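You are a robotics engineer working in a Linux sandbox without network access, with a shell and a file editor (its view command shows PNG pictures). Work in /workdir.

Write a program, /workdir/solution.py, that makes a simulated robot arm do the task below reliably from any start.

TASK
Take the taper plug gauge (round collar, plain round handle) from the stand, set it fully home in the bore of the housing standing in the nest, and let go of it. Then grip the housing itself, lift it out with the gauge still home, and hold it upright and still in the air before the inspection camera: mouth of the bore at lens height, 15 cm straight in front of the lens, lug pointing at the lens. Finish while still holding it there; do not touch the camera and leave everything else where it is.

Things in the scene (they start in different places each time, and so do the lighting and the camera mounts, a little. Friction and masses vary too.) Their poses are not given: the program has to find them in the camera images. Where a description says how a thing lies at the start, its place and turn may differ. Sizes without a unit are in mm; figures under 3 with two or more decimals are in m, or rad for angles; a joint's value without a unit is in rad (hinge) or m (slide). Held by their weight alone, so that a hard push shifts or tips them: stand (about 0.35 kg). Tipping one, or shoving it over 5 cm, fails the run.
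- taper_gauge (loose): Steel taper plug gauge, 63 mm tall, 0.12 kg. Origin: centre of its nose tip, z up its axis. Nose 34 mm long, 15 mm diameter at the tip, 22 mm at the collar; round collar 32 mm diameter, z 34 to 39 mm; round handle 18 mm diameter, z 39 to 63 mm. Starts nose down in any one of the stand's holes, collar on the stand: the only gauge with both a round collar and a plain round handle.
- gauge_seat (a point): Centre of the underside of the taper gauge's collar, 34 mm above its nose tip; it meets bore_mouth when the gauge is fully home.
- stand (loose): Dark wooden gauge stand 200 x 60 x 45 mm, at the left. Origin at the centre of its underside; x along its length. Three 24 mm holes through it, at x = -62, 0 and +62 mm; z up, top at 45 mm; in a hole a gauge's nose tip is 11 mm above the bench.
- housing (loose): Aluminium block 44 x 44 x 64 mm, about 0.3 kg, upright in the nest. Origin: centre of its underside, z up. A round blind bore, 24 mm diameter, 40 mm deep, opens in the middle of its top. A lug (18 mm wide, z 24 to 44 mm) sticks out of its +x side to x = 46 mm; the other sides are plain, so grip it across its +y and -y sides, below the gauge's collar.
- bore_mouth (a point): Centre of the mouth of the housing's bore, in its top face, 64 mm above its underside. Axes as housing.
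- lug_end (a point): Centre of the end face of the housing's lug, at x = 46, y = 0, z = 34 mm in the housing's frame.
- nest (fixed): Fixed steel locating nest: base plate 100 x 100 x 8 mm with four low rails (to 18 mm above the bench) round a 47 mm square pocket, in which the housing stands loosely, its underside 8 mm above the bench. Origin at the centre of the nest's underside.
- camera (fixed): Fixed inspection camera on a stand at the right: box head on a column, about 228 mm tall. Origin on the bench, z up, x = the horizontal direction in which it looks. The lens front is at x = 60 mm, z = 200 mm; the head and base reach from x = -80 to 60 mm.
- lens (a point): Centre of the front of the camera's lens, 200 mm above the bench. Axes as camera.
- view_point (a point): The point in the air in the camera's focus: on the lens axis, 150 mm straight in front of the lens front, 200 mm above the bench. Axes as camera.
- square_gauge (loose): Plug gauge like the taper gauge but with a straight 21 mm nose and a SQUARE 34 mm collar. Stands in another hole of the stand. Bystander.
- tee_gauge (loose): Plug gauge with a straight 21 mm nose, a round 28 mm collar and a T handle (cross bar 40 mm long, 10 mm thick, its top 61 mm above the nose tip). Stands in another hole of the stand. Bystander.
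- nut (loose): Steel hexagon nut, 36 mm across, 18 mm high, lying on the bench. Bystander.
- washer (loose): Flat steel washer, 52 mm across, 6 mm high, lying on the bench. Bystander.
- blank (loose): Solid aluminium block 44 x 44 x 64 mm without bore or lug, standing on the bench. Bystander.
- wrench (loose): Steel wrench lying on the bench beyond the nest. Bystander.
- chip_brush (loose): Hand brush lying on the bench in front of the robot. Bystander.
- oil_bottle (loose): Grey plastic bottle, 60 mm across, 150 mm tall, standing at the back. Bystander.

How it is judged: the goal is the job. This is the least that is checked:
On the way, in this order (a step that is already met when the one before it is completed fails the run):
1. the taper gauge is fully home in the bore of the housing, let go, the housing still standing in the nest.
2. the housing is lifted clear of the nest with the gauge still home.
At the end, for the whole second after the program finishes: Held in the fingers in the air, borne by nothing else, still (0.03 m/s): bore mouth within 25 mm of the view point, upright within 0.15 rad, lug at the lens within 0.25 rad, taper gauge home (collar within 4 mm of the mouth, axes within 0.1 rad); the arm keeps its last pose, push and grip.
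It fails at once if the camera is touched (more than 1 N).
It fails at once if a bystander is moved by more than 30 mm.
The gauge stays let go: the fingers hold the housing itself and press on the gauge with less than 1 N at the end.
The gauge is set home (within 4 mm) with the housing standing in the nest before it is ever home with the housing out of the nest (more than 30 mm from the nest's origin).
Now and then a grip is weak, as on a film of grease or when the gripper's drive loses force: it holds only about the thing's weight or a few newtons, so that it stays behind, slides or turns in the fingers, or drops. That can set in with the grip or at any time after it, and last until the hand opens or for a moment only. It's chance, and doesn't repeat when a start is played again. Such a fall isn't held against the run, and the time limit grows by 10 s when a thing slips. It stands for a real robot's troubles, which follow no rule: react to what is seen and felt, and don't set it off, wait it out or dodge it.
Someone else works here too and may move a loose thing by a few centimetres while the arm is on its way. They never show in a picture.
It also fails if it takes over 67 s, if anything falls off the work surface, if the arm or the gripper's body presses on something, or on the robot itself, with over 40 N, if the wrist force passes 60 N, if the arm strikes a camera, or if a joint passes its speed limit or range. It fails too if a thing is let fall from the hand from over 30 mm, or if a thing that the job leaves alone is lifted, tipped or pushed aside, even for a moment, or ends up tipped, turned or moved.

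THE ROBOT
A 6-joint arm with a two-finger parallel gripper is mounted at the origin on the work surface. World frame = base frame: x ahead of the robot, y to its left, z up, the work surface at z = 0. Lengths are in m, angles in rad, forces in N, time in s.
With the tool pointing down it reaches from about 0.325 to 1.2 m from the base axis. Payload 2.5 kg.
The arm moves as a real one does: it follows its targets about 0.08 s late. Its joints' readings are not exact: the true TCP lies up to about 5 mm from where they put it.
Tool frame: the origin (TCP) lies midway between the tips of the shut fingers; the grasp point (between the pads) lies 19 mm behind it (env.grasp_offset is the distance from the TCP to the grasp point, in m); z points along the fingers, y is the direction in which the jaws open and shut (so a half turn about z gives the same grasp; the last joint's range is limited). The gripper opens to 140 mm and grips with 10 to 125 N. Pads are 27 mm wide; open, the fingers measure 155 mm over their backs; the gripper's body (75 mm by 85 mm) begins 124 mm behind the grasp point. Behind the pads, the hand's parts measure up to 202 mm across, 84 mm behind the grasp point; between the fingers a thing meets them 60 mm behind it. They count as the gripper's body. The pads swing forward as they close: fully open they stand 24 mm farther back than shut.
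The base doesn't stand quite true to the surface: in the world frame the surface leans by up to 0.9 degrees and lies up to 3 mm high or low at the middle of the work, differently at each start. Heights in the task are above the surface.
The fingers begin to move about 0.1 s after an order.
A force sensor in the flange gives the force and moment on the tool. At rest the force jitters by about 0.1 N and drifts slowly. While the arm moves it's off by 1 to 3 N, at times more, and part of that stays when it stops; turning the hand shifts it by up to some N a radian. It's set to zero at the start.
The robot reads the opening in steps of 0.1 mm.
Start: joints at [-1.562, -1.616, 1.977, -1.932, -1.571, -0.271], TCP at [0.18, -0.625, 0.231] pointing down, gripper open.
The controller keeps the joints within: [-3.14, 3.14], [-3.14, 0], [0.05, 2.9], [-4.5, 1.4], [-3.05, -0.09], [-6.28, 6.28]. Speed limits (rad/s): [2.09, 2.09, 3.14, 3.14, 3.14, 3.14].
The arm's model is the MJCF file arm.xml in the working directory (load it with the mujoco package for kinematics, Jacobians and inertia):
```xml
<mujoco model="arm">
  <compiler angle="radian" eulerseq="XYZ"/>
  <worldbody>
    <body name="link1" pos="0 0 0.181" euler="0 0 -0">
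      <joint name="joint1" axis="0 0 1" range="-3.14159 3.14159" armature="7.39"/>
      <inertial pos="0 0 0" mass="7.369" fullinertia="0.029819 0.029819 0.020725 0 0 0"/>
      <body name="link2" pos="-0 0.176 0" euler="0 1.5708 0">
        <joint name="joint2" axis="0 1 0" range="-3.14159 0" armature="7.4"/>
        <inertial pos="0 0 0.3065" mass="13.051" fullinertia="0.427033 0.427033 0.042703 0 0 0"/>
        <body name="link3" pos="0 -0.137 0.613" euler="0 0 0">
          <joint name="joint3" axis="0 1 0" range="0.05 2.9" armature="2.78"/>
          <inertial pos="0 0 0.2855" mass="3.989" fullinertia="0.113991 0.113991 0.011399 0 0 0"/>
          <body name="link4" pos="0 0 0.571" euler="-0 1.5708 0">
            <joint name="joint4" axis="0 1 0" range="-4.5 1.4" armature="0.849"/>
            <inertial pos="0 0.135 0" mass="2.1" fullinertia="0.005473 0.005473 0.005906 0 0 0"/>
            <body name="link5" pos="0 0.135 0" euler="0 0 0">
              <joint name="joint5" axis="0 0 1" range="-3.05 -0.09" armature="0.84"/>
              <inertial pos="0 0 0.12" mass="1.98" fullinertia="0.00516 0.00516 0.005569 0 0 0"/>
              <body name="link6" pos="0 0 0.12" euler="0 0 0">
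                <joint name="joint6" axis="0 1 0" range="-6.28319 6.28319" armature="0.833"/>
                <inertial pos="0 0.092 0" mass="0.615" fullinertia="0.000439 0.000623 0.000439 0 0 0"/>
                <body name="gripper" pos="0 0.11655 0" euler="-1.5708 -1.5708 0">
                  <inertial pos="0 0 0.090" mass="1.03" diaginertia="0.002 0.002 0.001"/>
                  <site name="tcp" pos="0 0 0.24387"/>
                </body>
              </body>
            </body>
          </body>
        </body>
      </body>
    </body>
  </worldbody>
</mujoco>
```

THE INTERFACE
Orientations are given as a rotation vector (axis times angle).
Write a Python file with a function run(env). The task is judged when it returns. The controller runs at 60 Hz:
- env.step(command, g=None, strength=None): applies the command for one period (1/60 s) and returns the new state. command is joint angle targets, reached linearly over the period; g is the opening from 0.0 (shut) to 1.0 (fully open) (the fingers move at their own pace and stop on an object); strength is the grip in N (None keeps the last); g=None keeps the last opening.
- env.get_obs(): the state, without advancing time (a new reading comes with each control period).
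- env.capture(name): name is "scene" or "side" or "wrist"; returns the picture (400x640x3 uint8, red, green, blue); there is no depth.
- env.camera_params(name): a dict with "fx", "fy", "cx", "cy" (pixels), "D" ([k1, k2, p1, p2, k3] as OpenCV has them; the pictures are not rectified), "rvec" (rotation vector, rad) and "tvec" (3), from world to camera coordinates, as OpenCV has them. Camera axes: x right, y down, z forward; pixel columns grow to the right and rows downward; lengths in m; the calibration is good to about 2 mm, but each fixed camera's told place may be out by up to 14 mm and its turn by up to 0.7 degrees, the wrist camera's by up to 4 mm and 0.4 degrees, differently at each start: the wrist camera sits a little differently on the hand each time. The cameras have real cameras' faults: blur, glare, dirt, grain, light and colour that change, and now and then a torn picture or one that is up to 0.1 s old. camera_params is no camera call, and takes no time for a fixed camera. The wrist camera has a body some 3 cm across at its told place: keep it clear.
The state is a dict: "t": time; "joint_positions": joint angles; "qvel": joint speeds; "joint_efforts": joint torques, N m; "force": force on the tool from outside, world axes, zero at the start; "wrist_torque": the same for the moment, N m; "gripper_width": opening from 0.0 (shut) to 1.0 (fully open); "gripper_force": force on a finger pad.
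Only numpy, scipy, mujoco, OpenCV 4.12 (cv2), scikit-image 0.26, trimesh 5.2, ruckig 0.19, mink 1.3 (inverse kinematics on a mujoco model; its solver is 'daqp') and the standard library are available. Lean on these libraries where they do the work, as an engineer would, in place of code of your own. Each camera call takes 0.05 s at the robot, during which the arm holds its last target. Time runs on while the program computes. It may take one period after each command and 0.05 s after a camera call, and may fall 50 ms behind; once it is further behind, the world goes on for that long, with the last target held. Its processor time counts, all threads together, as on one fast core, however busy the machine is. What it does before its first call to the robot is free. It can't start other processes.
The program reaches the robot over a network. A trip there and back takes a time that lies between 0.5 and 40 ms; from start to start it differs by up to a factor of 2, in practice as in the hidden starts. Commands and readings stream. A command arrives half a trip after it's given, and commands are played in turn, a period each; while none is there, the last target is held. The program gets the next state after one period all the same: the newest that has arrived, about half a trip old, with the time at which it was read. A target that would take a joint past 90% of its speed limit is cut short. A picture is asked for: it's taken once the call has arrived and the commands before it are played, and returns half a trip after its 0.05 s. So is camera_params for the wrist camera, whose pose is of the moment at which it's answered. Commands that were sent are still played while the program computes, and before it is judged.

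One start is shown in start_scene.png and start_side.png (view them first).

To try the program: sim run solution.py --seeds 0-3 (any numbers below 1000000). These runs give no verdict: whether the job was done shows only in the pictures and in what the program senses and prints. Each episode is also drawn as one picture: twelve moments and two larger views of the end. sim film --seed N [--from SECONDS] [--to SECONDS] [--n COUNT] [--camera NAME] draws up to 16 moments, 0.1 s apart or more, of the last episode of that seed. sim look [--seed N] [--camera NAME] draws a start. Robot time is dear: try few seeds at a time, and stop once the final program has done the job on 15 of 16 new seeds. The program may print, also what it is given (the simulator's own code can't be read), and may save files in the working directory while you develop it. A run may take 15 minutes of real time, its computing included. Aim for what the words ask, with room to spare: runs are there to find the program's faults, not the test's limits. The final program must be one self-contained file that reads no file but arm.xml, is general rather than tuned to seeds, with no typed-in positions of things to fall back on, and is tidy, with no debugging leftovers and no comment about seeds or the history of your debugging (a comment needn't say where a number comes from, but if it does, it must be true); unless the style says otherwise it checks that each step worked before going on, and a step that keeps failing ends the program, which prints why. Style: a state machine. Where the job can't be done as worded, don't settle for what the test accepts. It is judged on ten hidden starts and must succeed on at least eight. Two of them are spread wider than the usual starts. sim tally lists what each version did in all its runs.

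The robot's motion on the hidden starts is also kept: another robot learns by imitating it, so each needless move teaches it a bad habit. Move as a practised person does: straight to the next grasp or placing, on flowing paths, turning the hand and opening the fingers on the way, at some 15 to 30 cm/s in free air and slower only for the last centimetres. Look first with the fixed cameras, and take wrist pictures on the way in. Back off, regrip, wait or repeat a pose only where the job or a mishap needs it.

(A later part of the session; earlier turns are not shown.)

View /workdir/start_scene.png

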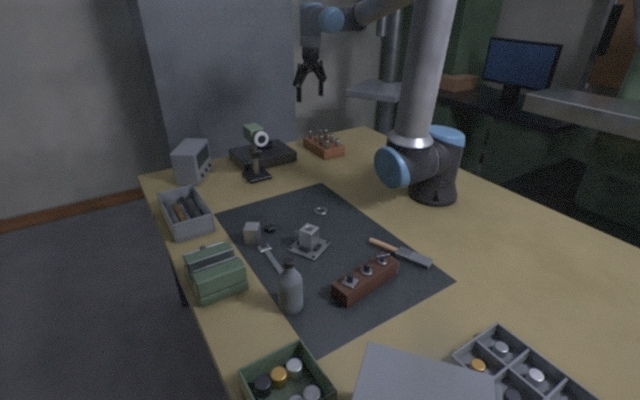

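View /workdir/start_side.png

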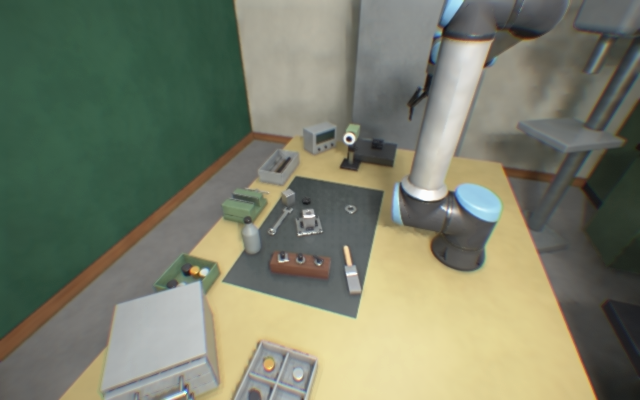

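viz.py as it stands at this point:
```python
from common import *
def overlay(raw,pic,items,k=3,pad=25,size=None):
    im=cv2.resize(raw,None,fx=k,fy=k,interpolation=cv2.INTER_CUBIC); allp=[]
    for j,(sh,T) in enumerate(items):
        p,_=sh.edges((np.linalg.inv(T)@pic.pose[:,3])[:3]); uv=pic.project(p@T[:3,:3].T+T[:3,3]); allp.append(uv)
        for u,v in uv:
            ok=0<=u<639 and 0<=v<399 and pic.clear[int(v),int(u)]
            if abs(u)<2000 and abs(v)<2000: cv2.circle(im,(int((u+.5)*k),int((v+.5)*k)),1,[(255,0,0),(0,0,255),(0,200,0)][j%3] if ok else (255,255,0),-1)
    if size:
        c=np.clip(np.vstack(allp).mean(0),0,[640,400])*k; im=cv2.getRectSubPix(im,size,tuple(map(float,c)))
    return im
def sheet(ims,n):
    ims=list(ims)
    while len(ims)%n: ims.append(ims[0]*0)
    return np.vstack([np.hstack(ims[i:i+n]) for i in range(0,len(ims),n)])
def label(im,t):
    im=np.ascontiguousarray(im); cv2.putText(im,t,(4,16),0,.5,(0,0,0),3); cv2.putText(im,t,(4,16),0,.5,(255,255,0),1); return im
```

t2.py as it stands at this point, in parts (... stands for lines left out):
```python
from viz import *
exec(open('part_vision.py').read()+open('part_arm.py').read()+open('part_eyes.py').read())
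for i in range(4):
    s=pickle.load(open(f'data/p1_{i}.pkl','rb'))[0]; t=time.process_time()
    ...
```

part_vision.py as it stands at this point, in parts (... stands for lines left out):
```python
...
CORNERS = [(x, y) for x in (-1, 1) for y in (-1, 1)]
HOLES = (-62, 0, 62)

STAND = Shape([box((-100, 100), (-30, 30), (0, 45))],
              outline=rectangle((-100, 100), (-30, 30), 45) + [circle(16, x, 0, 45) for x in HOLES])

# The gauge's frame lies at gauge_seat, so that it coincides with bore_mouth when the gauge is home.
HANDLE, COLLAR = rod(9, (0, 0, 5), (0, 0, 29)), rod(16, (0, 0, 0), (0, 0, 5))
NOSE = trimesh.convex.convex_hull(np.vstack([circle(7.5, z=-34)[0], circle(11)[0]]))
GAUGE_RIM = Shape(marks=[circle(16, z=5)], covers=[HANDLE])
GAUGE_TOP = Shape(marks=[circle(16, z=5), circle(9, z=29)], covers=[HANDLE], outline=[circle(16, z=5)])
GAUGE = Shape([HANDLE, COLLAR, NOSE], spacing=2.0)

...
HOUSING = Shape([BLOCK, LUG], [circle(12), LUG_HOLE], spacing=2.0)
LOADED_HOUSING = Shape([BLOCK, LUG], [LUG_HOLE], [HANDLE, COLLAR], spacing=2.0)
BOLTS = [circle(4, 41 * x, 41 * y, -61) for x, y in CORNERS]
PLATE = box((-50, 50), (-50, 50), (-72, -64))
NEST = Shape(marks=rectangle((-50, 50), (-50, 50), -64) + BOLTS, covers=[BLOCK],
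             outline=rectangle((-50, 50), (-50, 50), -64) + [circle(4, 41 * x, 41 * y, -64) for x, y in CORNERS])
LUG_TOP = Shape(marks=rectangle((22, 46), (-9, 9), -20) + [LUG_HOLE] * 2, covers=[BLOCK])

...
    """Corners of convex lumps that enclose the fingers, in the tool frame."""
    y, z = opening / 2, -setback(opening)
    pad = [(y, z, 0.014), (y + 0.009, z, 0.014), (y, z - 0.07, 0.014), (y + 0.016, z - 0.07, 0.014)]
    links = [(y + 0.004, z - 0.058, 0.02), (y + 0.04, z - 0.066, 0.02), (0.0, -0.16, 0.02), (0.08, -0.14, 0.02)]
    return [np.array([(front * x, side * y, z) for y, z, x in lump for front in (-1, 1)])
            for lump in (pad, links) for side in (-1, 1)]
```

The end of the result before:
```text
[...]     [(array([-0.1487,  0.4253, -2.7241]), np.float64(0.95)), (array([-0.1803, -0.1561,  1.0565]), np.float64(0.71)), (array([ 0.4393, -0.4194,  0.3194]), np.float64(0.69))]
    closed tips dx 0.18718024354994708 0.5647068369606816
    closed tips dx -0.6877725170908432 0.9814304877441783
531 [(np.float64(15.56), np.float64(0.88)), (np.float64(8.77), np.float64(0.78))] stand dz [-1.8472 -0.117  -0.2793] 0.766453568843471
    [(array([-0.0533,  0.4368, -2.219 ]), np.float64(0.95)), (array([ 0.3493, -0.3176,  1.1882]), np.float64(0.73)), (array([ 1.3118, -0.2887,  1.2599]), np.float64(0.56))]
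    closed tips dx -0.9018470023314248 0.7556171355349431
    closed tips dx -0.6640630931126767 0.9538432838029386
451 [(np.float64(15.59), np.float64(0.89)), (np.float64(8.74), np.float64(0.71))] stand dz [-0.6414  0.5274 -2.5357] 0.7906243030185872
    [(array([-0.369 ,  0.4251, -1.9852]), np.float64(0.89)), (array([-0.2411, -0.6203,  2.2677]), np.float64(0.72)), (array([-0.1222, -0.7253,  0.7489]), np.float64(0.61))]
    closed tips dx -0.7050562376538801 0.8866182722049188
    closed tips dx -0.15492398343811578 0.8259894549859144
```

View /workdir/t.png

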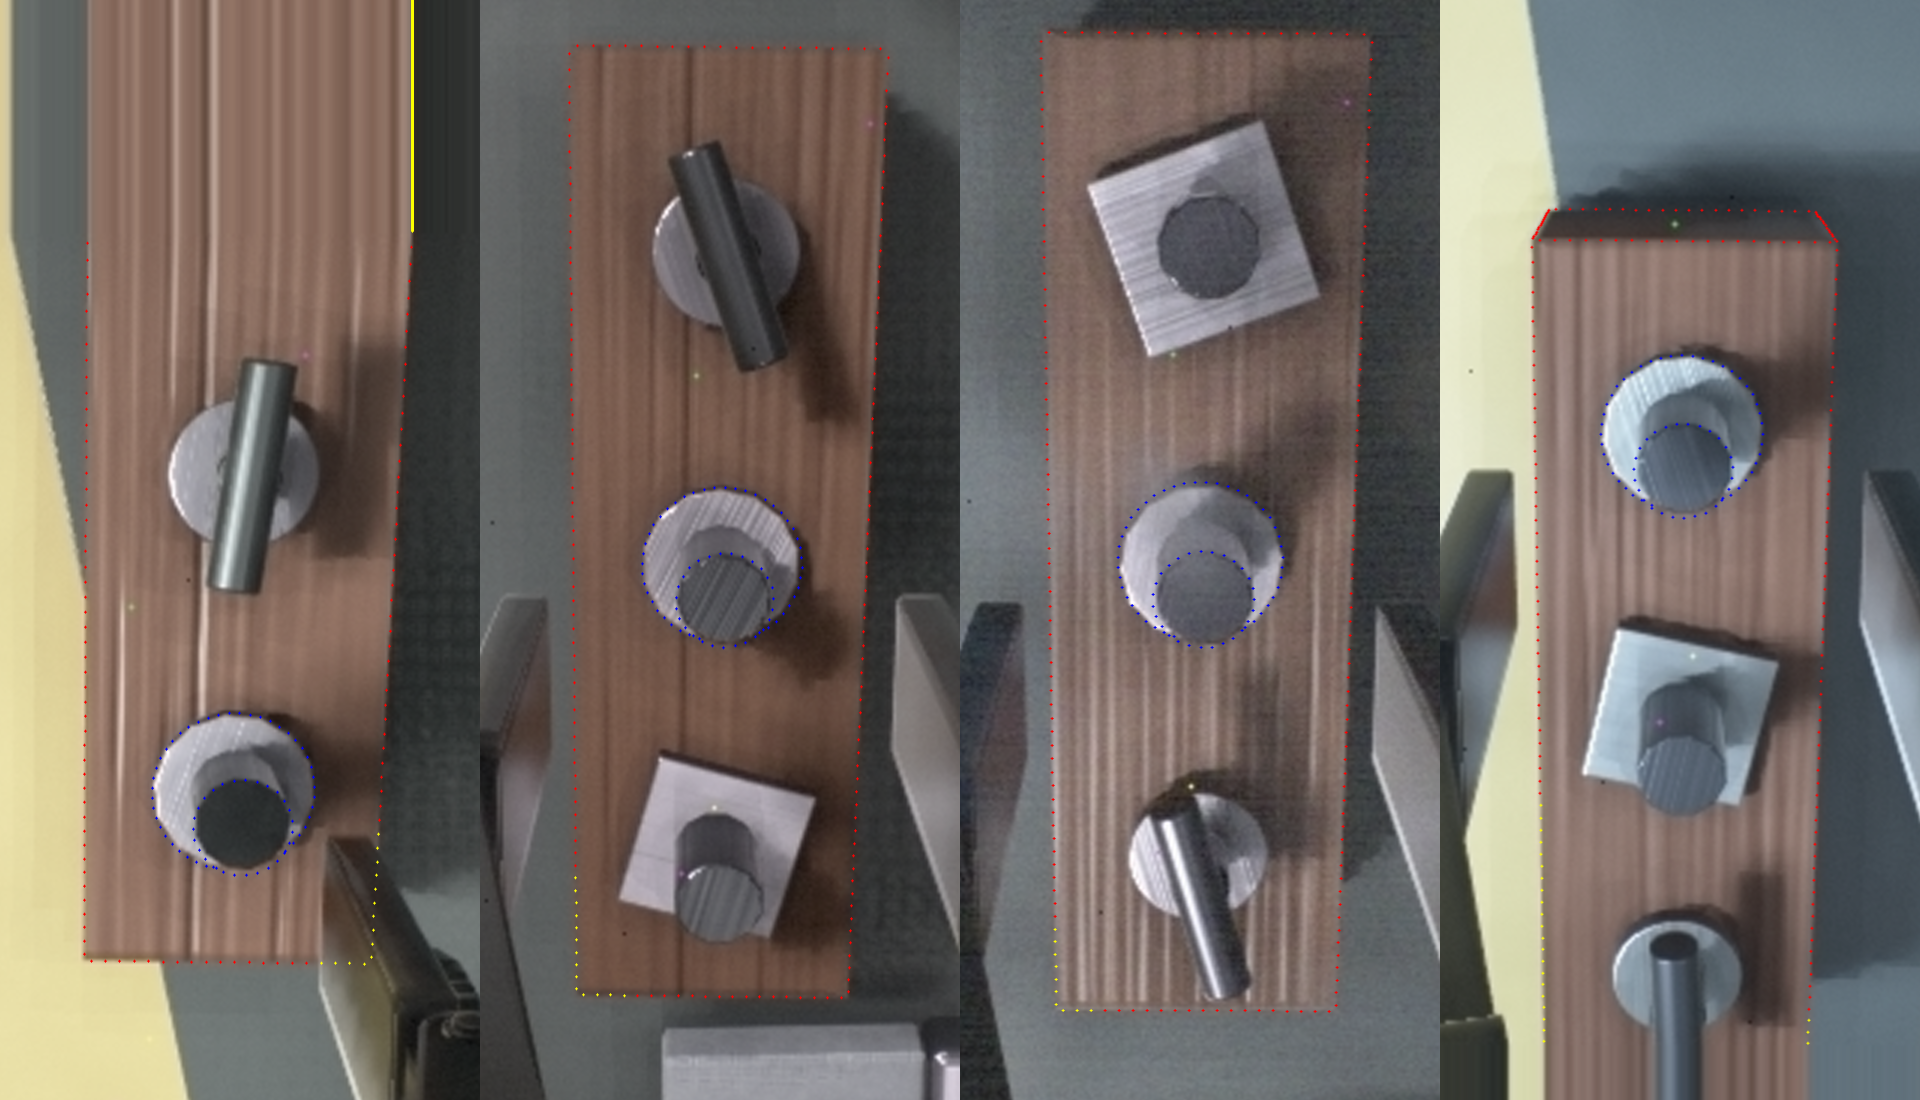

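```bash
cd /workdir; python - <<'E'
s=open('part_vision.py').read()
s=s.replace('''STAND = Shape([box((-100, 100), (-30, 30), (0, 45))],''','''# Bevelled and faceted edges show a little inside their nominal size; the shapes have them where they show.
STAND = Shape([box((-99.5, 99.5), (-29.8, 29.8), (0, 45))],''')
s=s.replace("rod(9, (0, 0, 5), (0, 0, 29)), rod(16, (0, 0, 0), (0, 0, 5))","rod(8.8, (0, 0, 5), (0, 0, 29)), rod(15.7, (0, 0, 0), (0, 0, 5))")
s=s.replace("GAUGE_RIM = Shape(marks=[circle(16, z=5)], covers=[HANDLE])","RIM = circle(15.55, z=5)\nGAUGE_RIM = Shape(marks=[RIM], covers=[HANDLE])")
s=s.replace("Shape(marks=[circle(16, z=5), circle(9, z=29)], covers=[HANDLE], outline=[circle(16, z=5)])","Shape(marks=[RIM, circle(8.7, z=29)], covers=[HANDLE], outline=[RIM])")
s=s.replace('''PLATE = box((-50, 50), (-50, 50), (-72, -64))
NEST = Shape(marks=rectangle((-50, 50), (-50, 50), -64) + BOLTS, covers=[BLOCK],
             outline=rectangle((-50, 50), (-50, 50), -64) + [circle(4, 41 * x, 41 * y, -64) for x, y in CORNERS])''','''PLATE = rectangle((-49.6, 49.6), (-49.6, 49.6), -64)
NEST = Shape(marks=PLATE + BOLTS, covers=[BLOCK], outline=PLATE + BOLTS)''')
s=s.replace("links = [(y + 0.004, z - 0.058, 0.02), (y + 0.04, z - 0.066, 0.02), (0.0, -0.16, 0.02), (0.08, -0.14, 0.02)]","links = [(y + 0.004, z - 0.058, 0.018), (y + 0.04, z - 0.07, 0.018), (0.0, -0.14, 0.018), (0.07, -0.14, 0.018)]")
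open('part_vision.py','w').write(s)
E
cat > part_job.py <<'E'


# ---------------------------------------------------------------- the job

NOSE_LENGTH = 0.034
GAUGE_HOLD = 0.009          # TCP above the gauge's seat: the fingertips stay 4 mm above the collar
HOUSING_HOLD = 0.042        # TCP below the bore mouth
GAUGE_GRIP, HOUSING_GRIP = 25.0, 80.0
VIEW_POINT = np.array([0.21, 0.0, 0.2])


class Failed(Exception):
    pass


class Job:
    def __init__(self, env):
        self.arm = Arm(env)
        self.eyes = Eyes(env, self.arm)
        self.lens = self.camera = self.stand = self.nest = self.housing = self.gauge = None
        self.held = None

    def note(self, text):
        print(f"{self.arm.state['t']:5.1f} s  {text}")

    def run(self):
        state, visits = self.survey, {}
        while state:
            visits[state] = visits.get(state, 0) + 1
            if visits[state] > 4:
                raise Failed(f"{state.__name__} keeps failing")
            self.note(state.__name__)
            state = state()

    def survey(self):
        pictures = [self.eyes.fixed(name) for name in ("scene", "side")]
        stands = [stand for stand in map(spot_stand, pictures) if stand is not None]
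        self.lens = spot_lens(pictures)
        if not stands or self.lens is None or not self.eyes.calibrate():
            return self.survey
        x, y, yaw = np.mean(stands, axis=0) if distance(stands[0][:2], stands[-1][:2]) < 0.06 else stands[-1]
        self.stand = frame((x, y, 0), yaw)
        return self.fly_over

    def stand_view(self):
        return upright(apply(self.stand, [0.02, 0, 0.2]), heading(self.stand))

    def fly_over(self):
        arm = self.arm
        head = self.lens - [0, 0.06, 0]
        arm.go(upright([head[0] - 0.02, head[1], 0.31], -0.4), 0.3)
        arm.run(within=0.07)
        arm.go(self.stand_view(), 0.3)
        arm.wait(0.1)
        arm.wanted_pace = 0.55
        sightings = []
        for _ in range(2):
            arm.wait(0.2)
            picture, _ = self.eyes.wrist()
            sightings.append(find_camera(picture, head, np.arange(0.8, 2.4, 0.09)))
            self.note(f"cam {apply(sightings[-1].pose, VIEW_POINT)} {heading(sightings[-1].pose):.3f} {sightings[-1].score:.2f}")
        arm.wanted_pace = 1.0
        self.camera = min((m.pose for m in sightings if m.score > 0.28), key=lambda T: T[1, 3])
        middle = 0.4 * self.lens[1] + 0.6 * self.stand[1, 3]
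        arm.run(until=lambda: arm.target()[1] > middle - 0.03)
        arm.wanted_pace = 0.55
        arm.wait(0.1)
        picture, tool = self.eyes.wrist()
        arm.wanted_pace = 1.0
        nest = find_nest(picture, np.r_[tool[:2, 3], 0.072], 0.2)
        lugs = lug_scores(picture, nest.pose)
        self.note(f"nest {nest.pose[:3,3]} {nest.score:.2f} {nest.seen:.2f} {lugs}")
        self.nest = nest.pose @ frame(yaw=np.argmax(lugs) * np.pi / 2)
        return self.find_gauge

    def find_gauge(self):
        arm = self.arm
        arm.run(within=0.025)
        picture, _ = self.eyes.wrist()
        stand = find_stand(picture, self.stand)
        gauges = [match_gauge(picture, apply(stand.pose, [x * MM, 0, 0.045]), 0.008) for x in HOLES]
        gauge = best_of(gauges)
        self.note(f"stand {stand.pose[:3,3]} {stand.score:.2f} {np.array([g.score for g in gauges])}")
        if gauge.score < 0.55:
            return self.find_gauge
        self.stand, self.gauge = stand.pose, gauge.pose
        return self.reach_gauge

    def reach_gauge(self):
        arm = self.arm
        arm.fingers = 0.06
        arm.go(upright(self.gauge[:3, 3] + 0.05 * UP, heading(self.stand)))
        arm.run()
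        picture, _ = self.eyes.wrist()
        gauge = match_gauge(picture, self.gauge[:3, 3], 0.025)
        if gauge.score < 0.55:
            arm.go(self.stand_view())
            return self.find_gauge
        self.stand[:2, 3] += gauge.pose[:2, 3] - self.gauge[:2, 3]
        stand = picture.fit(STAND, self.stand, slack(0.004, 0.004, yaw=0.03))
        own = picture.fit(GAUGE_TOP, gauge.pose, slack(0.003, 0.01), (3, 2)).pose
        gauge.pose[2, 3] = (own[2, 3] + stand.pose[2, 3] + 0.045) / 2
        self.gauge = picture.fit(GAUGE_TOP, gauge.pose, slack(0.003), (3, 2)).pose
        self.note(f"gauge {self.gauge[:3,3]} {gauge.score:.2f} z own {own[2,3]:.4f} stand {stand.pose[2,3]+.045:.4f} {stand.score:.2f}")
        return self.grip_gauge

    def grip_gauge(self):
        arm = self.arm
        rest = arm.force(4)
        arm.go(upright(self.gauge[:3, 3] + GAUGE_HOLD * UP, arm.goal[3]), 0.1)
        if arm.run(until=lambda: arm.force()[2] - rest[2] > 10):
            arm.halt()
            arm.shift(0.04 * UP)
            return self.reach_gauge
        width = arm.grip(GAUGE_GRIP)
        self.note(f"width {width*1e3:.1f} {arm.force()-rest}")
        self.held = np.linalg.inv(arm.tool()) @ frame(self.gauge[:3, 3], arm.goal[3])
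        self.eyes.wrist()
        return self.carry_gauge

    def carry_gauge(self):
        arm = self.arm
        lost = lambda: arm.opening < 0.012
        height = max(self.nest[2, 3], self.gauge[2, 3] + 0.029) + NOSE_LENGTH + GAUGE_HOLD + 0.02
        arm.go(upright(np.r_[arm.goal[:2], height], arm.goal[3]), 0.25)
        if not arm.run(within=0.025, until=lost):
            arm.go(upright(np.r_[self.nest[:2, 3], height], nearest_turn(heading(self.nest), -0.5)), 0.3)
            arm.run(until=lost)
        if lost():
            arm.brake(); arm.wait(1.0); self.eyes.wrist(); self.eyes.fixed('side')
            raise Failed("gauge lost")
        return self.seat_gauge

    def seat_gauge(self):
        arm = self.arm
        picture, tool = self.eyes.wrist()
        nest = find_nest(picture, self.nest[:3, 3], 0.035)
        self.nest = nest.pose @ frame(yaw=nearest_turn(0, heading(self.nest) - heading(nest.pose), np.pi / 2))
        housing = picture.fit(HOUSING, self.nest, slack(0.001, 0.0005, yaw=0.02), (4, 3, 2))
        self.housing = housing.pose
        gauge = best_of(picture.fit(GAUGE_TOP, tool @ self.held @ frame(-slide * UP), np.array([0.5*MM, 0.7*MM, 4*MM, 0, 0.03, 0]), (3, 2, 2)) for slide in np.arange(0, 0.021, 0.005))
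        held = np.linalg.inv(tool) @ gauge.pose
        self.note(f"nest {nest.pose[:3,3]} {nest.score:.2f} {nest.seen:.2f} housing {(housing.pose-self.nest)[:3,3]*1e3} {housing.score:.2f} held {self.held[:3,3]*1e3} {held[:3,3]*1e3} {lean(gauge.pose):.3f} {gauge.score:.2f} {gauge.seen:.2f}")
        yaw = nearest_turn(heading(self.housing), arm.goal[3])
        home = upright(self.housing[:3, 3] - apply(tool_frame(upright(np.zeros(3), yaw)), held[:3, 3]), yaw)
        rest = arm.force(4)
        arm.go(home + np.r_[0.005 * UP, 0, 0, 0], 0.08)
        touched = arm.run(within=0.002, until=lambda: arm.force()[2] - rest[2] > 7)
        if not touched:
            arm.shift(-0.011 * UP, 0.012)
            touched = arm.run(until=lambda: arm.force()[2] - rest[2] > 4)
        force = arm.force() - rest
        arm.halt()
        self.note(f"touched {touched} at {(arm.goal[2]-home[2])*1e3:.1f} {force}")
        return self.release_gauge

    def release_gauge(self):
        arm = self.arm
        arm.open_to(0.075)
        picture, tool = self.eyes.wrist()
        housing = picture.fit(LOADED_HOUSING, self.housing, slack(0.001, 0.0005, yaw=0.02), (4, 3, 2))
        gauge = picture.fit(GAUGE_TOP, housing.pose, slack(0.7 * MM, 0.004), (4, 3, 2))
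        self.note(f"housing {(housing.pose-self.housing)[:3,3]*1e3} {housing.score:.2f} gauge {(gauge.pose-housing.pose)[:3,3]*1e3} {gauge.score:.2f}")
        self.housing = housing.pose
        return self.grip_housing

    def grip_housing(self):
        arm = self.arm
        rest = arm.force(4)
        arm.go(upright(self.housing[:3, 3] - HOUSING_HOLD * UP, nearest_turn(heading(self.housing), arm.goal[3])), 0.12)
        if arm.run(until=lambda: arm.force()[2] - rest[2] > 10):
            raise Failed("bump")
        width = arm.grip(HOUSING_GRIP)
        self.note(f"width {width*1e3:.1f} {arm.force()-rest}")
        self.held = np.linalg.inv(arm.tool()) @ frame(self.housing[:3, 3], arm.goal[3])
        self.eyes.wrist()
        return self.present

    def present(self):
        arm = self.arm
        rest = arm.force(4)
        view = apply(self.camera, VIEW_POINT)
        view[2] = self.nest[2, 3] + 0.128
        arm.shift(0.06 * UP, 0.2)
        arm.run(within=0.042)
        arm.go(upright(view - HOUSING_HOLD * UP, nearest_turn(heading(self.camera) + np.pi, arm.goal[3])), 0.22)
        arm.run()
        for _ in range(2):
            arm.wait(0.15)
            picture, tool = self.eyes.wrist()
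            housing = best_of(picture.fit(LOADED_HOUSING, tool @ self.held @ frame(-slide * UP), np.array([2*MM, 0.7*MM, 4*MM, 0, 0.05, 0.01]), (4, 3, 2)) for slide in np.arange(0, 0.031, 0.01))
            self.note(f"held {self.held[:3,3]*1e3} {(np.linalg.inv(tool)@housing.pose)[:3,3]*1e3} {lean(housing.pose):.3f} {housing.score:.2f} {arm.force(4)-rest} w {arm.opening*1e3:.1f}")
        self.eyes.fixed('side')


def run(env):
    cv2.setNumThreads(1)
    try:
        Job(env).run()
    except Failed as reason:
        print(f"stopped: {reason}")
E
cat > dev_tail.py <<'E'

import pickle,os,traceback
np.set_printoptions(precision=4,suppress=True,linewidth=200)
class Rec:
    def __init__(s,env): s.env=env; s.log=[]; s.shots=[]; s.grasp_offset=env.grasp_offset
    def step(s,q,g=None,st=None):
        o=s.env.step(q,g,st); s.log.append((np.array(q),g,o)); return o
    def get_obs(s): return s.env.get_obs()
    def camera_params(s,n): return s.env.camera_params(n)
    def capture(s,n):
        t=s.env.get_obs()['t']; im=s.env.capture(n); s.shots.append((n,im,t,s.env.get_obs())); return im
def run(env):
    cv2.setNumThreads(1)
    env=Rec(env); job=Job(env); tag='%04d'%(int(abs(env.camera_params('scene')['tvec'][0])*1e7)%10000); print('tag',tag)
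    try: job.run()
    except Failed as e: print('STOPPED',e)
    except Exception: print(traceback.format_exc())
    pickle.dump(dict(shots=env.shots,log=env.log,params=job.eyes.params,mount=job.eyes.mount,fixed={n:env.camera_params(n) for n in('scene','side')},job={k:v for k,v in vars(job).items() if isinstance(v,np.ndarray)}),open(f'data/r_{tag}.pkl','wb'))
E
cat > build.sh <<'E'
cat part_vision.py part_arm.py part_eyes.py part_job.py > solution.py; cat solution.py dev_tail.py > dev.py
E
sh build.sh; sim run dev.py --seeds 8-11
```

```text
seed 8: ran (16.34 s)
  peaks (forces smoothed over 0.04 s; joint_speed as a share of its limit): {'wrist_N': 11.06, 'joint_speed': 0.28}
  printed:
    tag 0708
      0.0 s  survey
      0.0 s  fly_over
      1.9 s  cam [ 0.5002 -0.2613  0.1949] 1.645 0.64
      2.3 s  cam [ 0.4994 -0.2602  0.1922] 1.646 0.55
      4.1 s  nest [0.5113 0.0931 0.0737] 0.86 1.00 [0.1066 0.0058 0.268  0.7513]
      4.1 s  find_gauge
      5.1 s  stand [ 0.5159  0.3052 -0.0019] 0.49 [0.5305 0.6719 0.2539]
      5.1 s  reach_gauge
      6.1 s  gauge [0.5171 0.3076 0.0418] 0.93 z own 0.0414 stand 0.0421 0.70
      6.1 s  grip_gauge
      7.2 s  width 16.1 [-0.0264  0.7215  2.6211]
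      7.2 s  carry_gauge
      8.9 s  seat_gauge
      9.0 s  nest [0.5105 0.0951 0.0702] 0.86 0.84 housing [0.548  0.4525 0.0397] 0.63 held [-0.138   0.027   9.1244] [-0.1361  0.1923 10.4987] 0.006 0.83 0.30
     10.5 s  touched True at -2.6 [-2.0918  1.0984  6.5098]
     10.5 s  release_gauge
     11.0 s  housing [ 0.6807 -0.3545 -0.3209] 0.59 gauge [ 0.2007  0.2703 -1.2243] 0.55
     11.0 s  grip_housing
     12.0 s  width 42.0 [0.9025 0.3412 3.2572]
     12.1 s  present
     14.7 s  held [ -0.3832   0.2649 -41.6419] [ -1.1972   0.3627 -39.3081] 0.011 0.53 [-3.8541  1.5016 -8.9486] w 42.0
     15.0 s  held [ -0.3832   0.2649 -41.6419] [ -1.1989   0.3727 -39.31  ] 0.010 0.54 [-3.9269  1.4097 -9.0245] w 42.0
seed 9: ran (16.11 s)
  peaks (forces smoothed over 0.04 s; joint_speed as a share of its limit): {'wrist_N': 12.49, 'joint_speed': 0.32}
  printed:
    tag 9605
      0.0 s  survey
      0.0 s  fly_over
      2.2 s  cam [ 0.4673 -0.1787  0.195 ] 1.788 0.48
      2.6 s  cam [ 0.4657 -0.1792  0.1868] 1.791 0.49
      4.2 s  nest [0.4655 0.033  0.0716] 0.83 1.00 [0.0975 0.1845 0.0394 0.5688]
      4.2 s  find_gauge
      5.1 s  stand [ 0.4734  0.3311 -0.0024] 0.58 [0.8417 0.3768 0.2492]
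      5.1 s  reach_gauge
      6.2 s  gauge [0.4122 0.3249 0.0409] 0.91 z own 0.0410 stand 0.0408 0.78
      6.2 s  grip_gauge
      7.3 s  width 16.1 [-0.3307  0.4748  2.791 ]
      7.4 s  carry_gauge
      9.4 s  seat_gauge
      9.5 s  nest [0.4649 0.0345 0.0695] 0.87 0.82 housing [ 0.9784  0.5215 -0.0097] 0.60 held [-0.1542  0.0421  9.1334] [-0.2113  0.0436  9.6914] 0.008 0.68 0.30
     10.9 s  touched True at -1.2 [-0.1552  0.5331  4.1058]
     10.9 s  release_gauge
     11.3 s  housing [ 0.2674 -0.0581 -0.2212] 0.61 gauge [ 0.206   0.3219 -0.6492] 0.55
     11.3 s  grip_housing
     12.4 s  width 42.0 [1.2288 0.0291 5.8533]
     12.5 s  present
     14.5 s  held [ -0.3734   0.4322 -41.5677] [ -0.7554   0.4491 -39.5061] 0.002 0.68 [-0.7958 -0.0695 -9.2473] w 42.0
     14.7 s  held [ -0.3734   0.4322 -41.5677] [ -0.7536   0.4511 -39.5036] 0.002 0.67 [-0.8867 -0.1772 -9.2564] w 42.0
seed 10: ran (15.84 s)
  peaks (forces smoothed over 0.04 s; joint_speed as a share of its limit): {'wrist_N': 21.45, 'joint_speed': 0.33}
  printed:
    tag 2852
      0.0 s  survey
      0.0 s  fly_over
      1.9 s  cam [ 0.4678 -0.2453  0.1936] 1.672 0.55
      2.3 s  cam [ 0.4648 -0.2443  0.1876] 1.677 0.57
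      3.9 s  nest [ 0.4385 -0.0171  0.0743] 0.87 1.00 [0.2121 0.0108 0.0471 0.462 ]
      3.9 s  find_gauge
      4.8 s  stand [ 0.5152  0.2665 -0.0038] 0.58 [0.4896 0.6402 0.3618]
      4.8 s  reach_gauge
      5.8 s  gauge [0.5155 0.2657 0.0405] 0.71 z own 0.0432 stand 0.0379 0.65
      5.8 s  grip_gauge
      6.8 s  width 16.3 [-0.1363  1.2061 16.3721]
      6.9 s  carry_gauge
      8.9 s  seat_gauge
      9.0 s  nest [ 0.4389 -0.0165  0.0719] 0.88 0.84 housing [0.57   0.0953 0.1027] 0.62 held [-1.2903  0.5648 10.1827] [-1.3228  0.6279 13.3759] 0.009 0.57 0.32
     10.7 s  touched False at -5.7 [0.1899 0.3058 0.0991]
     10.7 s  release_gauge
     11.1 s  housing [ 0.3219 -0.6583 -0.2541] 0.64 gauge [ 0.2686  0.0955 -3.4954] 0.57
     11.1 s  grip_housing
     12.1 s  width 42.1 [ 1.503  -0.0188  3.9199]
     12.2 s  present
     14.2 s  held [ -0.3786   0.3061 -41.6286] [  0.0596   0.386  -40.7816] 0.016 0.61 [-1.0513  0.7964 -9.0939] w 42.1
     14.5 s  held [ -0.3786   0.3061 -41.6286] [ -0.9275   0.4514 -40.3685] 0.005 0.58 [-1.042   0.8808 -9.0594] w 42.1
seed 11: ran (16.07 s, 0.05 s of it while the program computed)
  peaks (forces smoothed over 0.04 s; joint_speed as a share of its limit): {'wrist_N': 16.27, 'joint_speed': 0.31}
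  printed:
    tag 9815
      0.0 s  survey
      0.0 s  fly_over
      2.1 s  cam [ 0.4996 -0.1841  0.1943] 1.427 0.58
      2.5 s  cam [ 0.5001 -0.1835  0.1944] 1.425 0.58
      4.1 s  nest [ 0.5038 -0.0761  0.0655] 0.66 1.00 [0.0717 0.1597 0.5661 0.2787]
      4.1 s  find_gauge
      5.1 s  stand [ 0.4505  0.33   -0.0023] 0.65 [0.3609 0.5449 0.8483]
      5.1 s  reach_gauge
      6.1 s  gauge [0.5142 0.3188 0.0355] 0.85 z own 0.0378 stand 0.0333 0.77
      6.1 s  grip_gauge
      7.2 s  width 16.2 [-0.8783  0.4029  2.8493]
      7.3 s  carry_gauge
      9.6 s  seat_gauge
      9.7 s  nest [ 0.5055 -0.0737  0.0664] 0.88 0.80 housing [0.4612 0.246  0.0426] 0.64 held [-0.1424  0.0861  9.1485] [-0.0765 -0.037   9.8742] 0.015 0.53 0.30
     11.3 s  touched True at -4.1 [-1.3944  1.2986  7.9986]
     11.3 s  release_gauge
     11.8 s  housing [ 0.5228 -0.4866 -0.1427] 0.67 gauge [ 0.1166 -0.0622 -0.3355] 0.49
     11.8 s  grip_housing
     12.8 s  width 42.1 [ 0.6027 -0.0567  4.0138]
     12.9 s  present
     14.4 s  held [ -0.0633   0.4252 -41.6684] [ -0.4289  -0.0366 -40.1255] 0.003 0.69 [-0.7885  0.5734 -6.3955] w 42.1
     14.7 s  held [ -0.0633   0.4252 -41.6684] [ -0.4596  -0.0422 -40.0326] 0.004 0.69 [-0.7741  0.3858 -6.2391] w 42.1
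seed 8 drawn, picture: /workdir/pics/film_14_8.png
seed 9 drawn, picture: /workdir/pics/film_14_9.png
seed 10 drawn, picture: /workdir/pics/film_14_10.png
seed 11 drawn, picture: /workdir/pics/film_14_11.png
4 run
```

View /workdir/pics/film_14_10.png

```bash
cd /workdir; python - <<'E'
from viz import *
ims=[]
for t in ['0708','9605','2852','9815']:
    d=pickle.load(open(f'data/r_{t}.pkl','rb')); s=d['shots']
    ims+=[cv2.resize(s[k][1][100:400,170:490],None,fx=1.2,fy=1.2) for k in (7,8,9,10,13)]
save('t.png',sheet(ims,5))
d=pickle.load(open(f'data/r_2852.pkl','rb'))
for q,g,o in d['log']:
    if 6.4<o['t']<7.3 or 12<o['t']<12.8: print(round(o['t'],2),round(fk(o['joint_positions'])[2,3]*1e3,1),round(o['gripper_width']*140,1),round(o['gripper_force'],1),o['force'])
E
```

View /workdir/t.png

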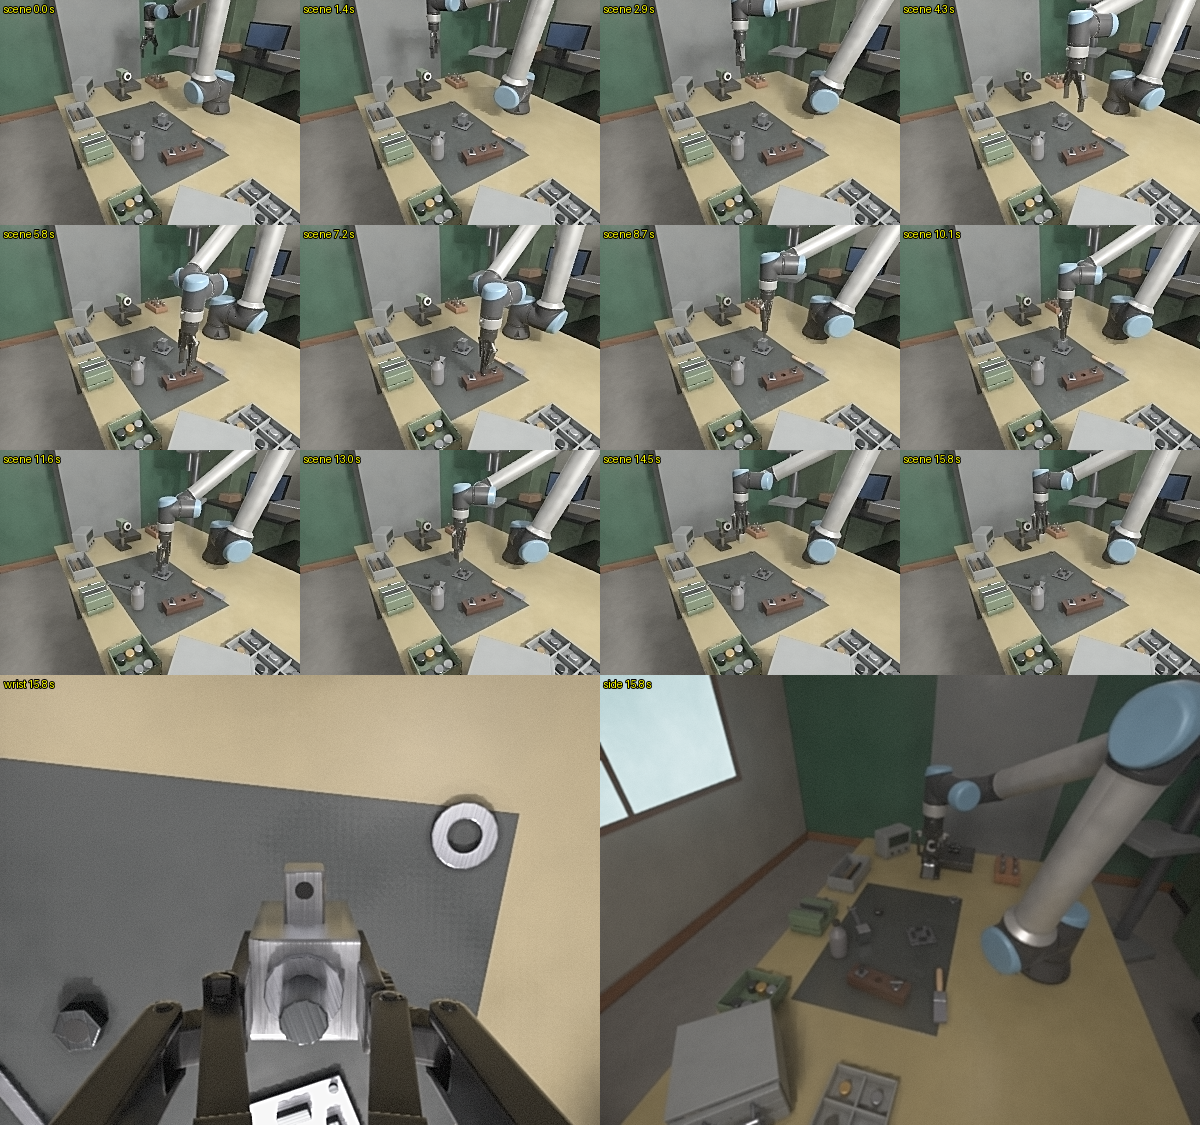

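```text
6.41 51.2 60.0 0.0 [ 0.277  -1.6032 -0.813 ]
6.42 50.6 60.0 0.0 [ 0.2573 -2.0033 -0.9686]
6.44 50.1 60.0 0.0 [-0.0594 -1.6439 -0.4776]
6.46 49.8 60.0 0.0 [ 0.1446 -1.7548  0.1859]
6.47 49.6 60.0 0.0 [ 0.3715 -1.8736  0.0101]
6.49 49.5 60.0 0.0 [ 0.2848 -1.6688 -0.0298]
6.51 49.4 60.0 0.0 [ 0.4284 -1.7064  0.1209]
6.53 49.4 60.0 0.0 [ 0.4335 -1.6054  0.442 ]
6.54 49.4 60.0 0.0 [ 0.4995 -1.5453  0.4553]
6.56 49.4 60.0 0.0 [ 0.3198 -1.694   0.6084]
6.58 49.4 57.6 0.0 [ 0.3746 -1.6101  0.3512]
6.59 49.4 54.1 0.0 [ 0.4017 -1.5548  0.4445]
6.61 49.4 50.1 0.0 [ 0.3574 -1.6571  0.5753]
6.62 49.5 46.0 0.0 [ 0.5714 -1.4849  0.4287]
6.64 49.5 41.8 0.0 [ 0.6371 -1.5065  0.2815]
6.66 49.5 37.6 0.0 [ 0.4388 -1.7592  0.2515]
6.67 49.5 33.5 0.0 [ 0.4874 -1.6439  0.3737]
6.69 49.5 29.6 12.3 [-0.4222 -1.6721  5.1175]
6.71 49.6 26.1 21.3 [-6.6065 -3.1986 35.8702]
6.72 50.0 21.3 17.2 [-6.6898  1.8458 38.541 ]
6.74 50.6 17.2 14.4 [ -0.5331 -14.6754  18.622 ]
6.76 50.7 16.3 28.5 [ 0.1633 -0.0263 13.2563]
6.78 50.7 16.3 29.5 [ 0.0009 -0.4081 15.239 ]
6.79 50.7 16.3 29.5 [ 0.1267 -0.3859 15.5184]
6.81 50.7 16.3 29.5 [-0.0154 -0.337  15.8286]
6.83 50.7 16.3 29.5 [-0.1669 -0.2387 15.6986]
6.91 50.7 16.3 29.5 [-0.0964 -0.403  15.7543]
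6.92 50.7 16.3 29.5 [ 0.033  -0.18   15.8117]
6.94 50.7 16.3 29.5 [ 0.059  -0.3683 15.7371]
6.96 50.7 16.3 29.5 [ 0.1228 -0.3905 15.5682]
6.97 50.7 16.3 29.5 [-0.1899 -0.4191 15.6445]
6.99 50.7 16.3 29.3 [ 0.2512 -0.2942 15.019 ]
7.01 50.7 16.3 28.9 [ 1.2545 -0.0778 13.3246]
7.03 50.8 16.3 28.3 [ 2.407   0.4437 10.0695]
7.04 50.8 16.3 27.5 [ 2.8121 -0.5035  6.8958]
7.06 50.9 16.3 26.9 [ 2.4744 -1.3916  3.2548]
7.08 51.0 16.3 26.1 [ 1.3634 -1.4268 -1.1796]
7.09 51.2 16.3 26.0 [-0.1312 -1.5678 -2.9158]
7.11 51.5 16.3 26.0 [ 0.0308 -1.8405 -3.5735]
7.12 52.1 16.3 26.0 [ 0.4622 -1.8929 -3.0589]
7.14 52.9 16.3 26.0 [ 1.0444 -2.5948 -3.9475]
7.16 54.0 16.3 26.0 [ 0.4654 -2.1694 -4.0601]
7.17 55.3 16.3 26.0 [ 0.274  -1.6975 -4.2671]
7.19 57.0 16.3 26.0 [ 0.2847 -2.1982 -4.3235]
7.21 58.8 16.3 26.0 [ 0.863  -2.5072 -3.8943]
7.22 61.0 16.3 26.0 [ 1.0381 -3.0293 -3.1499]
7.24 63.3 16.3 26.0 [ 0.2806 -2.4267 -3.5648]
7.26 66.0 16.3 26.0 [ 1.2074 -3.4993 -3.4002]
7.28 68.8 16.3 26.0 [ 0.4071 -3.2226 -3.2157]
7.29 71.8 16.3 26.0 [ 0.2641 -2.8962 -3.4635]
12.02 29.7 48.4 0.0 [-0.19    0.0064  0.0987]
12.03 29.7 44.4 1.2 [-0.4027 -0.5785  0.5547]
12.05 29.9 42.1 79.8 [ 2.3438 -0.3817  7.6965]
12.07 30.2 42.1 80.4 [-0.2787 -0.0219  2.1245]
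12.08 30.1 42.1 80.0 [ 0.9449 -0.4041  1.6024]
12.1 30.1 42.1 80.5 [ 1.2966 -0.6538  3.7508]
12.12 30.1 42.1 80.4 [ 1.1547 -0.2973  5.2686]
12.21 30.1 42.1 80.4 [ 0.7833 -0.4579  4.7342]
12.22 30.1 42.1 80.4 [ 1.1924 -0.4706  4.6261]
12.24 30.1 42.1 80.4 [ 1.0746 -0.3844  4.7735]
12.26 30.1 42.1 80.4 [ 1.1849 -0.2429  4.7667]
12.28 30.1 42.1 80.4 [ 1.3413 -0.4478  4.3511]
12.29 30.1 42.1 80.4 [ 1.4048 -0.6691  3.6303]
12.31 30.1 42.1 80.4 [ 1.1458 -0.9759  1.9228]
12.32 30.2 42.1 80.1 [ 1.2291 -0.6763  0.1416]
12.34 30.2 42.1 79.8 [ 0.9771 -0.7529 -3.2571]
12.36 30.3 42.1 79.6 [ 0.4659 -0.6054 -5.8193]
12.38 30.4 42.1 79.6 [-0.3892 -0.0309 -5.6619]
12.39 30.7 42.1 79.6 [-0.5134 -0.187  -6.2675]
12.41 31.2 42.1 79.6 [-0.4234 -0.5144 -6.1224]
12.43 31.8 42.1 79.6 [-0.3661 -0.6159 -5.9354]
12.44 32.8 42.1 79.6 [-0.4935 -0.6802 -6.8865]
12.46 33.9 42.1 79.6 [-1.0026 -0.4903 -7.1228]
12.47 35.3 42.1 79.6 [-1.1751  0.1707 -7.4239]
12.49 36.9 42.1 79.6 [-0.7829 -0.8939 -7.2497]
12.51 38.8 42.1 79.6 [-1.2516 -1.3444 -6.8559]
12.53 40.8 42.1 79.6 [-0.995  -1.0357 -7.4695]
12.54 43.1 42.1 79.6 [-1.0701 -0.8987 -7.2283]
12.56 45.5 42.1 79.6 [-1.5831 -0.9214 -6.6197]
12.57 48.1 42.1 79.6 [-1.2872 -0.4891 -6.4965]
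12.59 50.8 42.1 79.6 [-0.3934 -0.141  -6.2441]
12.61 53.6 42.1 79.6 [-0.9726  0.3439 -6.3478]
12.62 56.5 42.1 79.6 [-0.2743  0.2412 -5.9697]
12.64 59.4 42.1 79.6 [ 0.8222  0.0777 -6.4309]
12.66 62.4 42.1 79.6 [ 0.2356 -0.0338 -6.5233]
12.68 65.3 42.1 79.6 [ 0.6379  0.0811 -6.6151]
12.69 68.3 42.1 79.6 [ 0.7444  0.5425 -6.7751]
12.71 71.2 42.1 79.6 [ 0.0439  1.1421 -4.7241]
12.72 74.0 42.1 79.6 [-0.0565  1.2432 -5.2693]
12.74 76.8 42.1 79.6 [-0.2409  1.7407 -4.1166]
12.76 79.5 42.1 79.6 [-0.0296  1.4796 -3.9612]
12.78 82.1 42.1 79.6 [ 0.4889  2.2509 -4.88  ]
12.79 84.5 42.1 79.6 [ 1.2561  1.9872 -3.7277]
```

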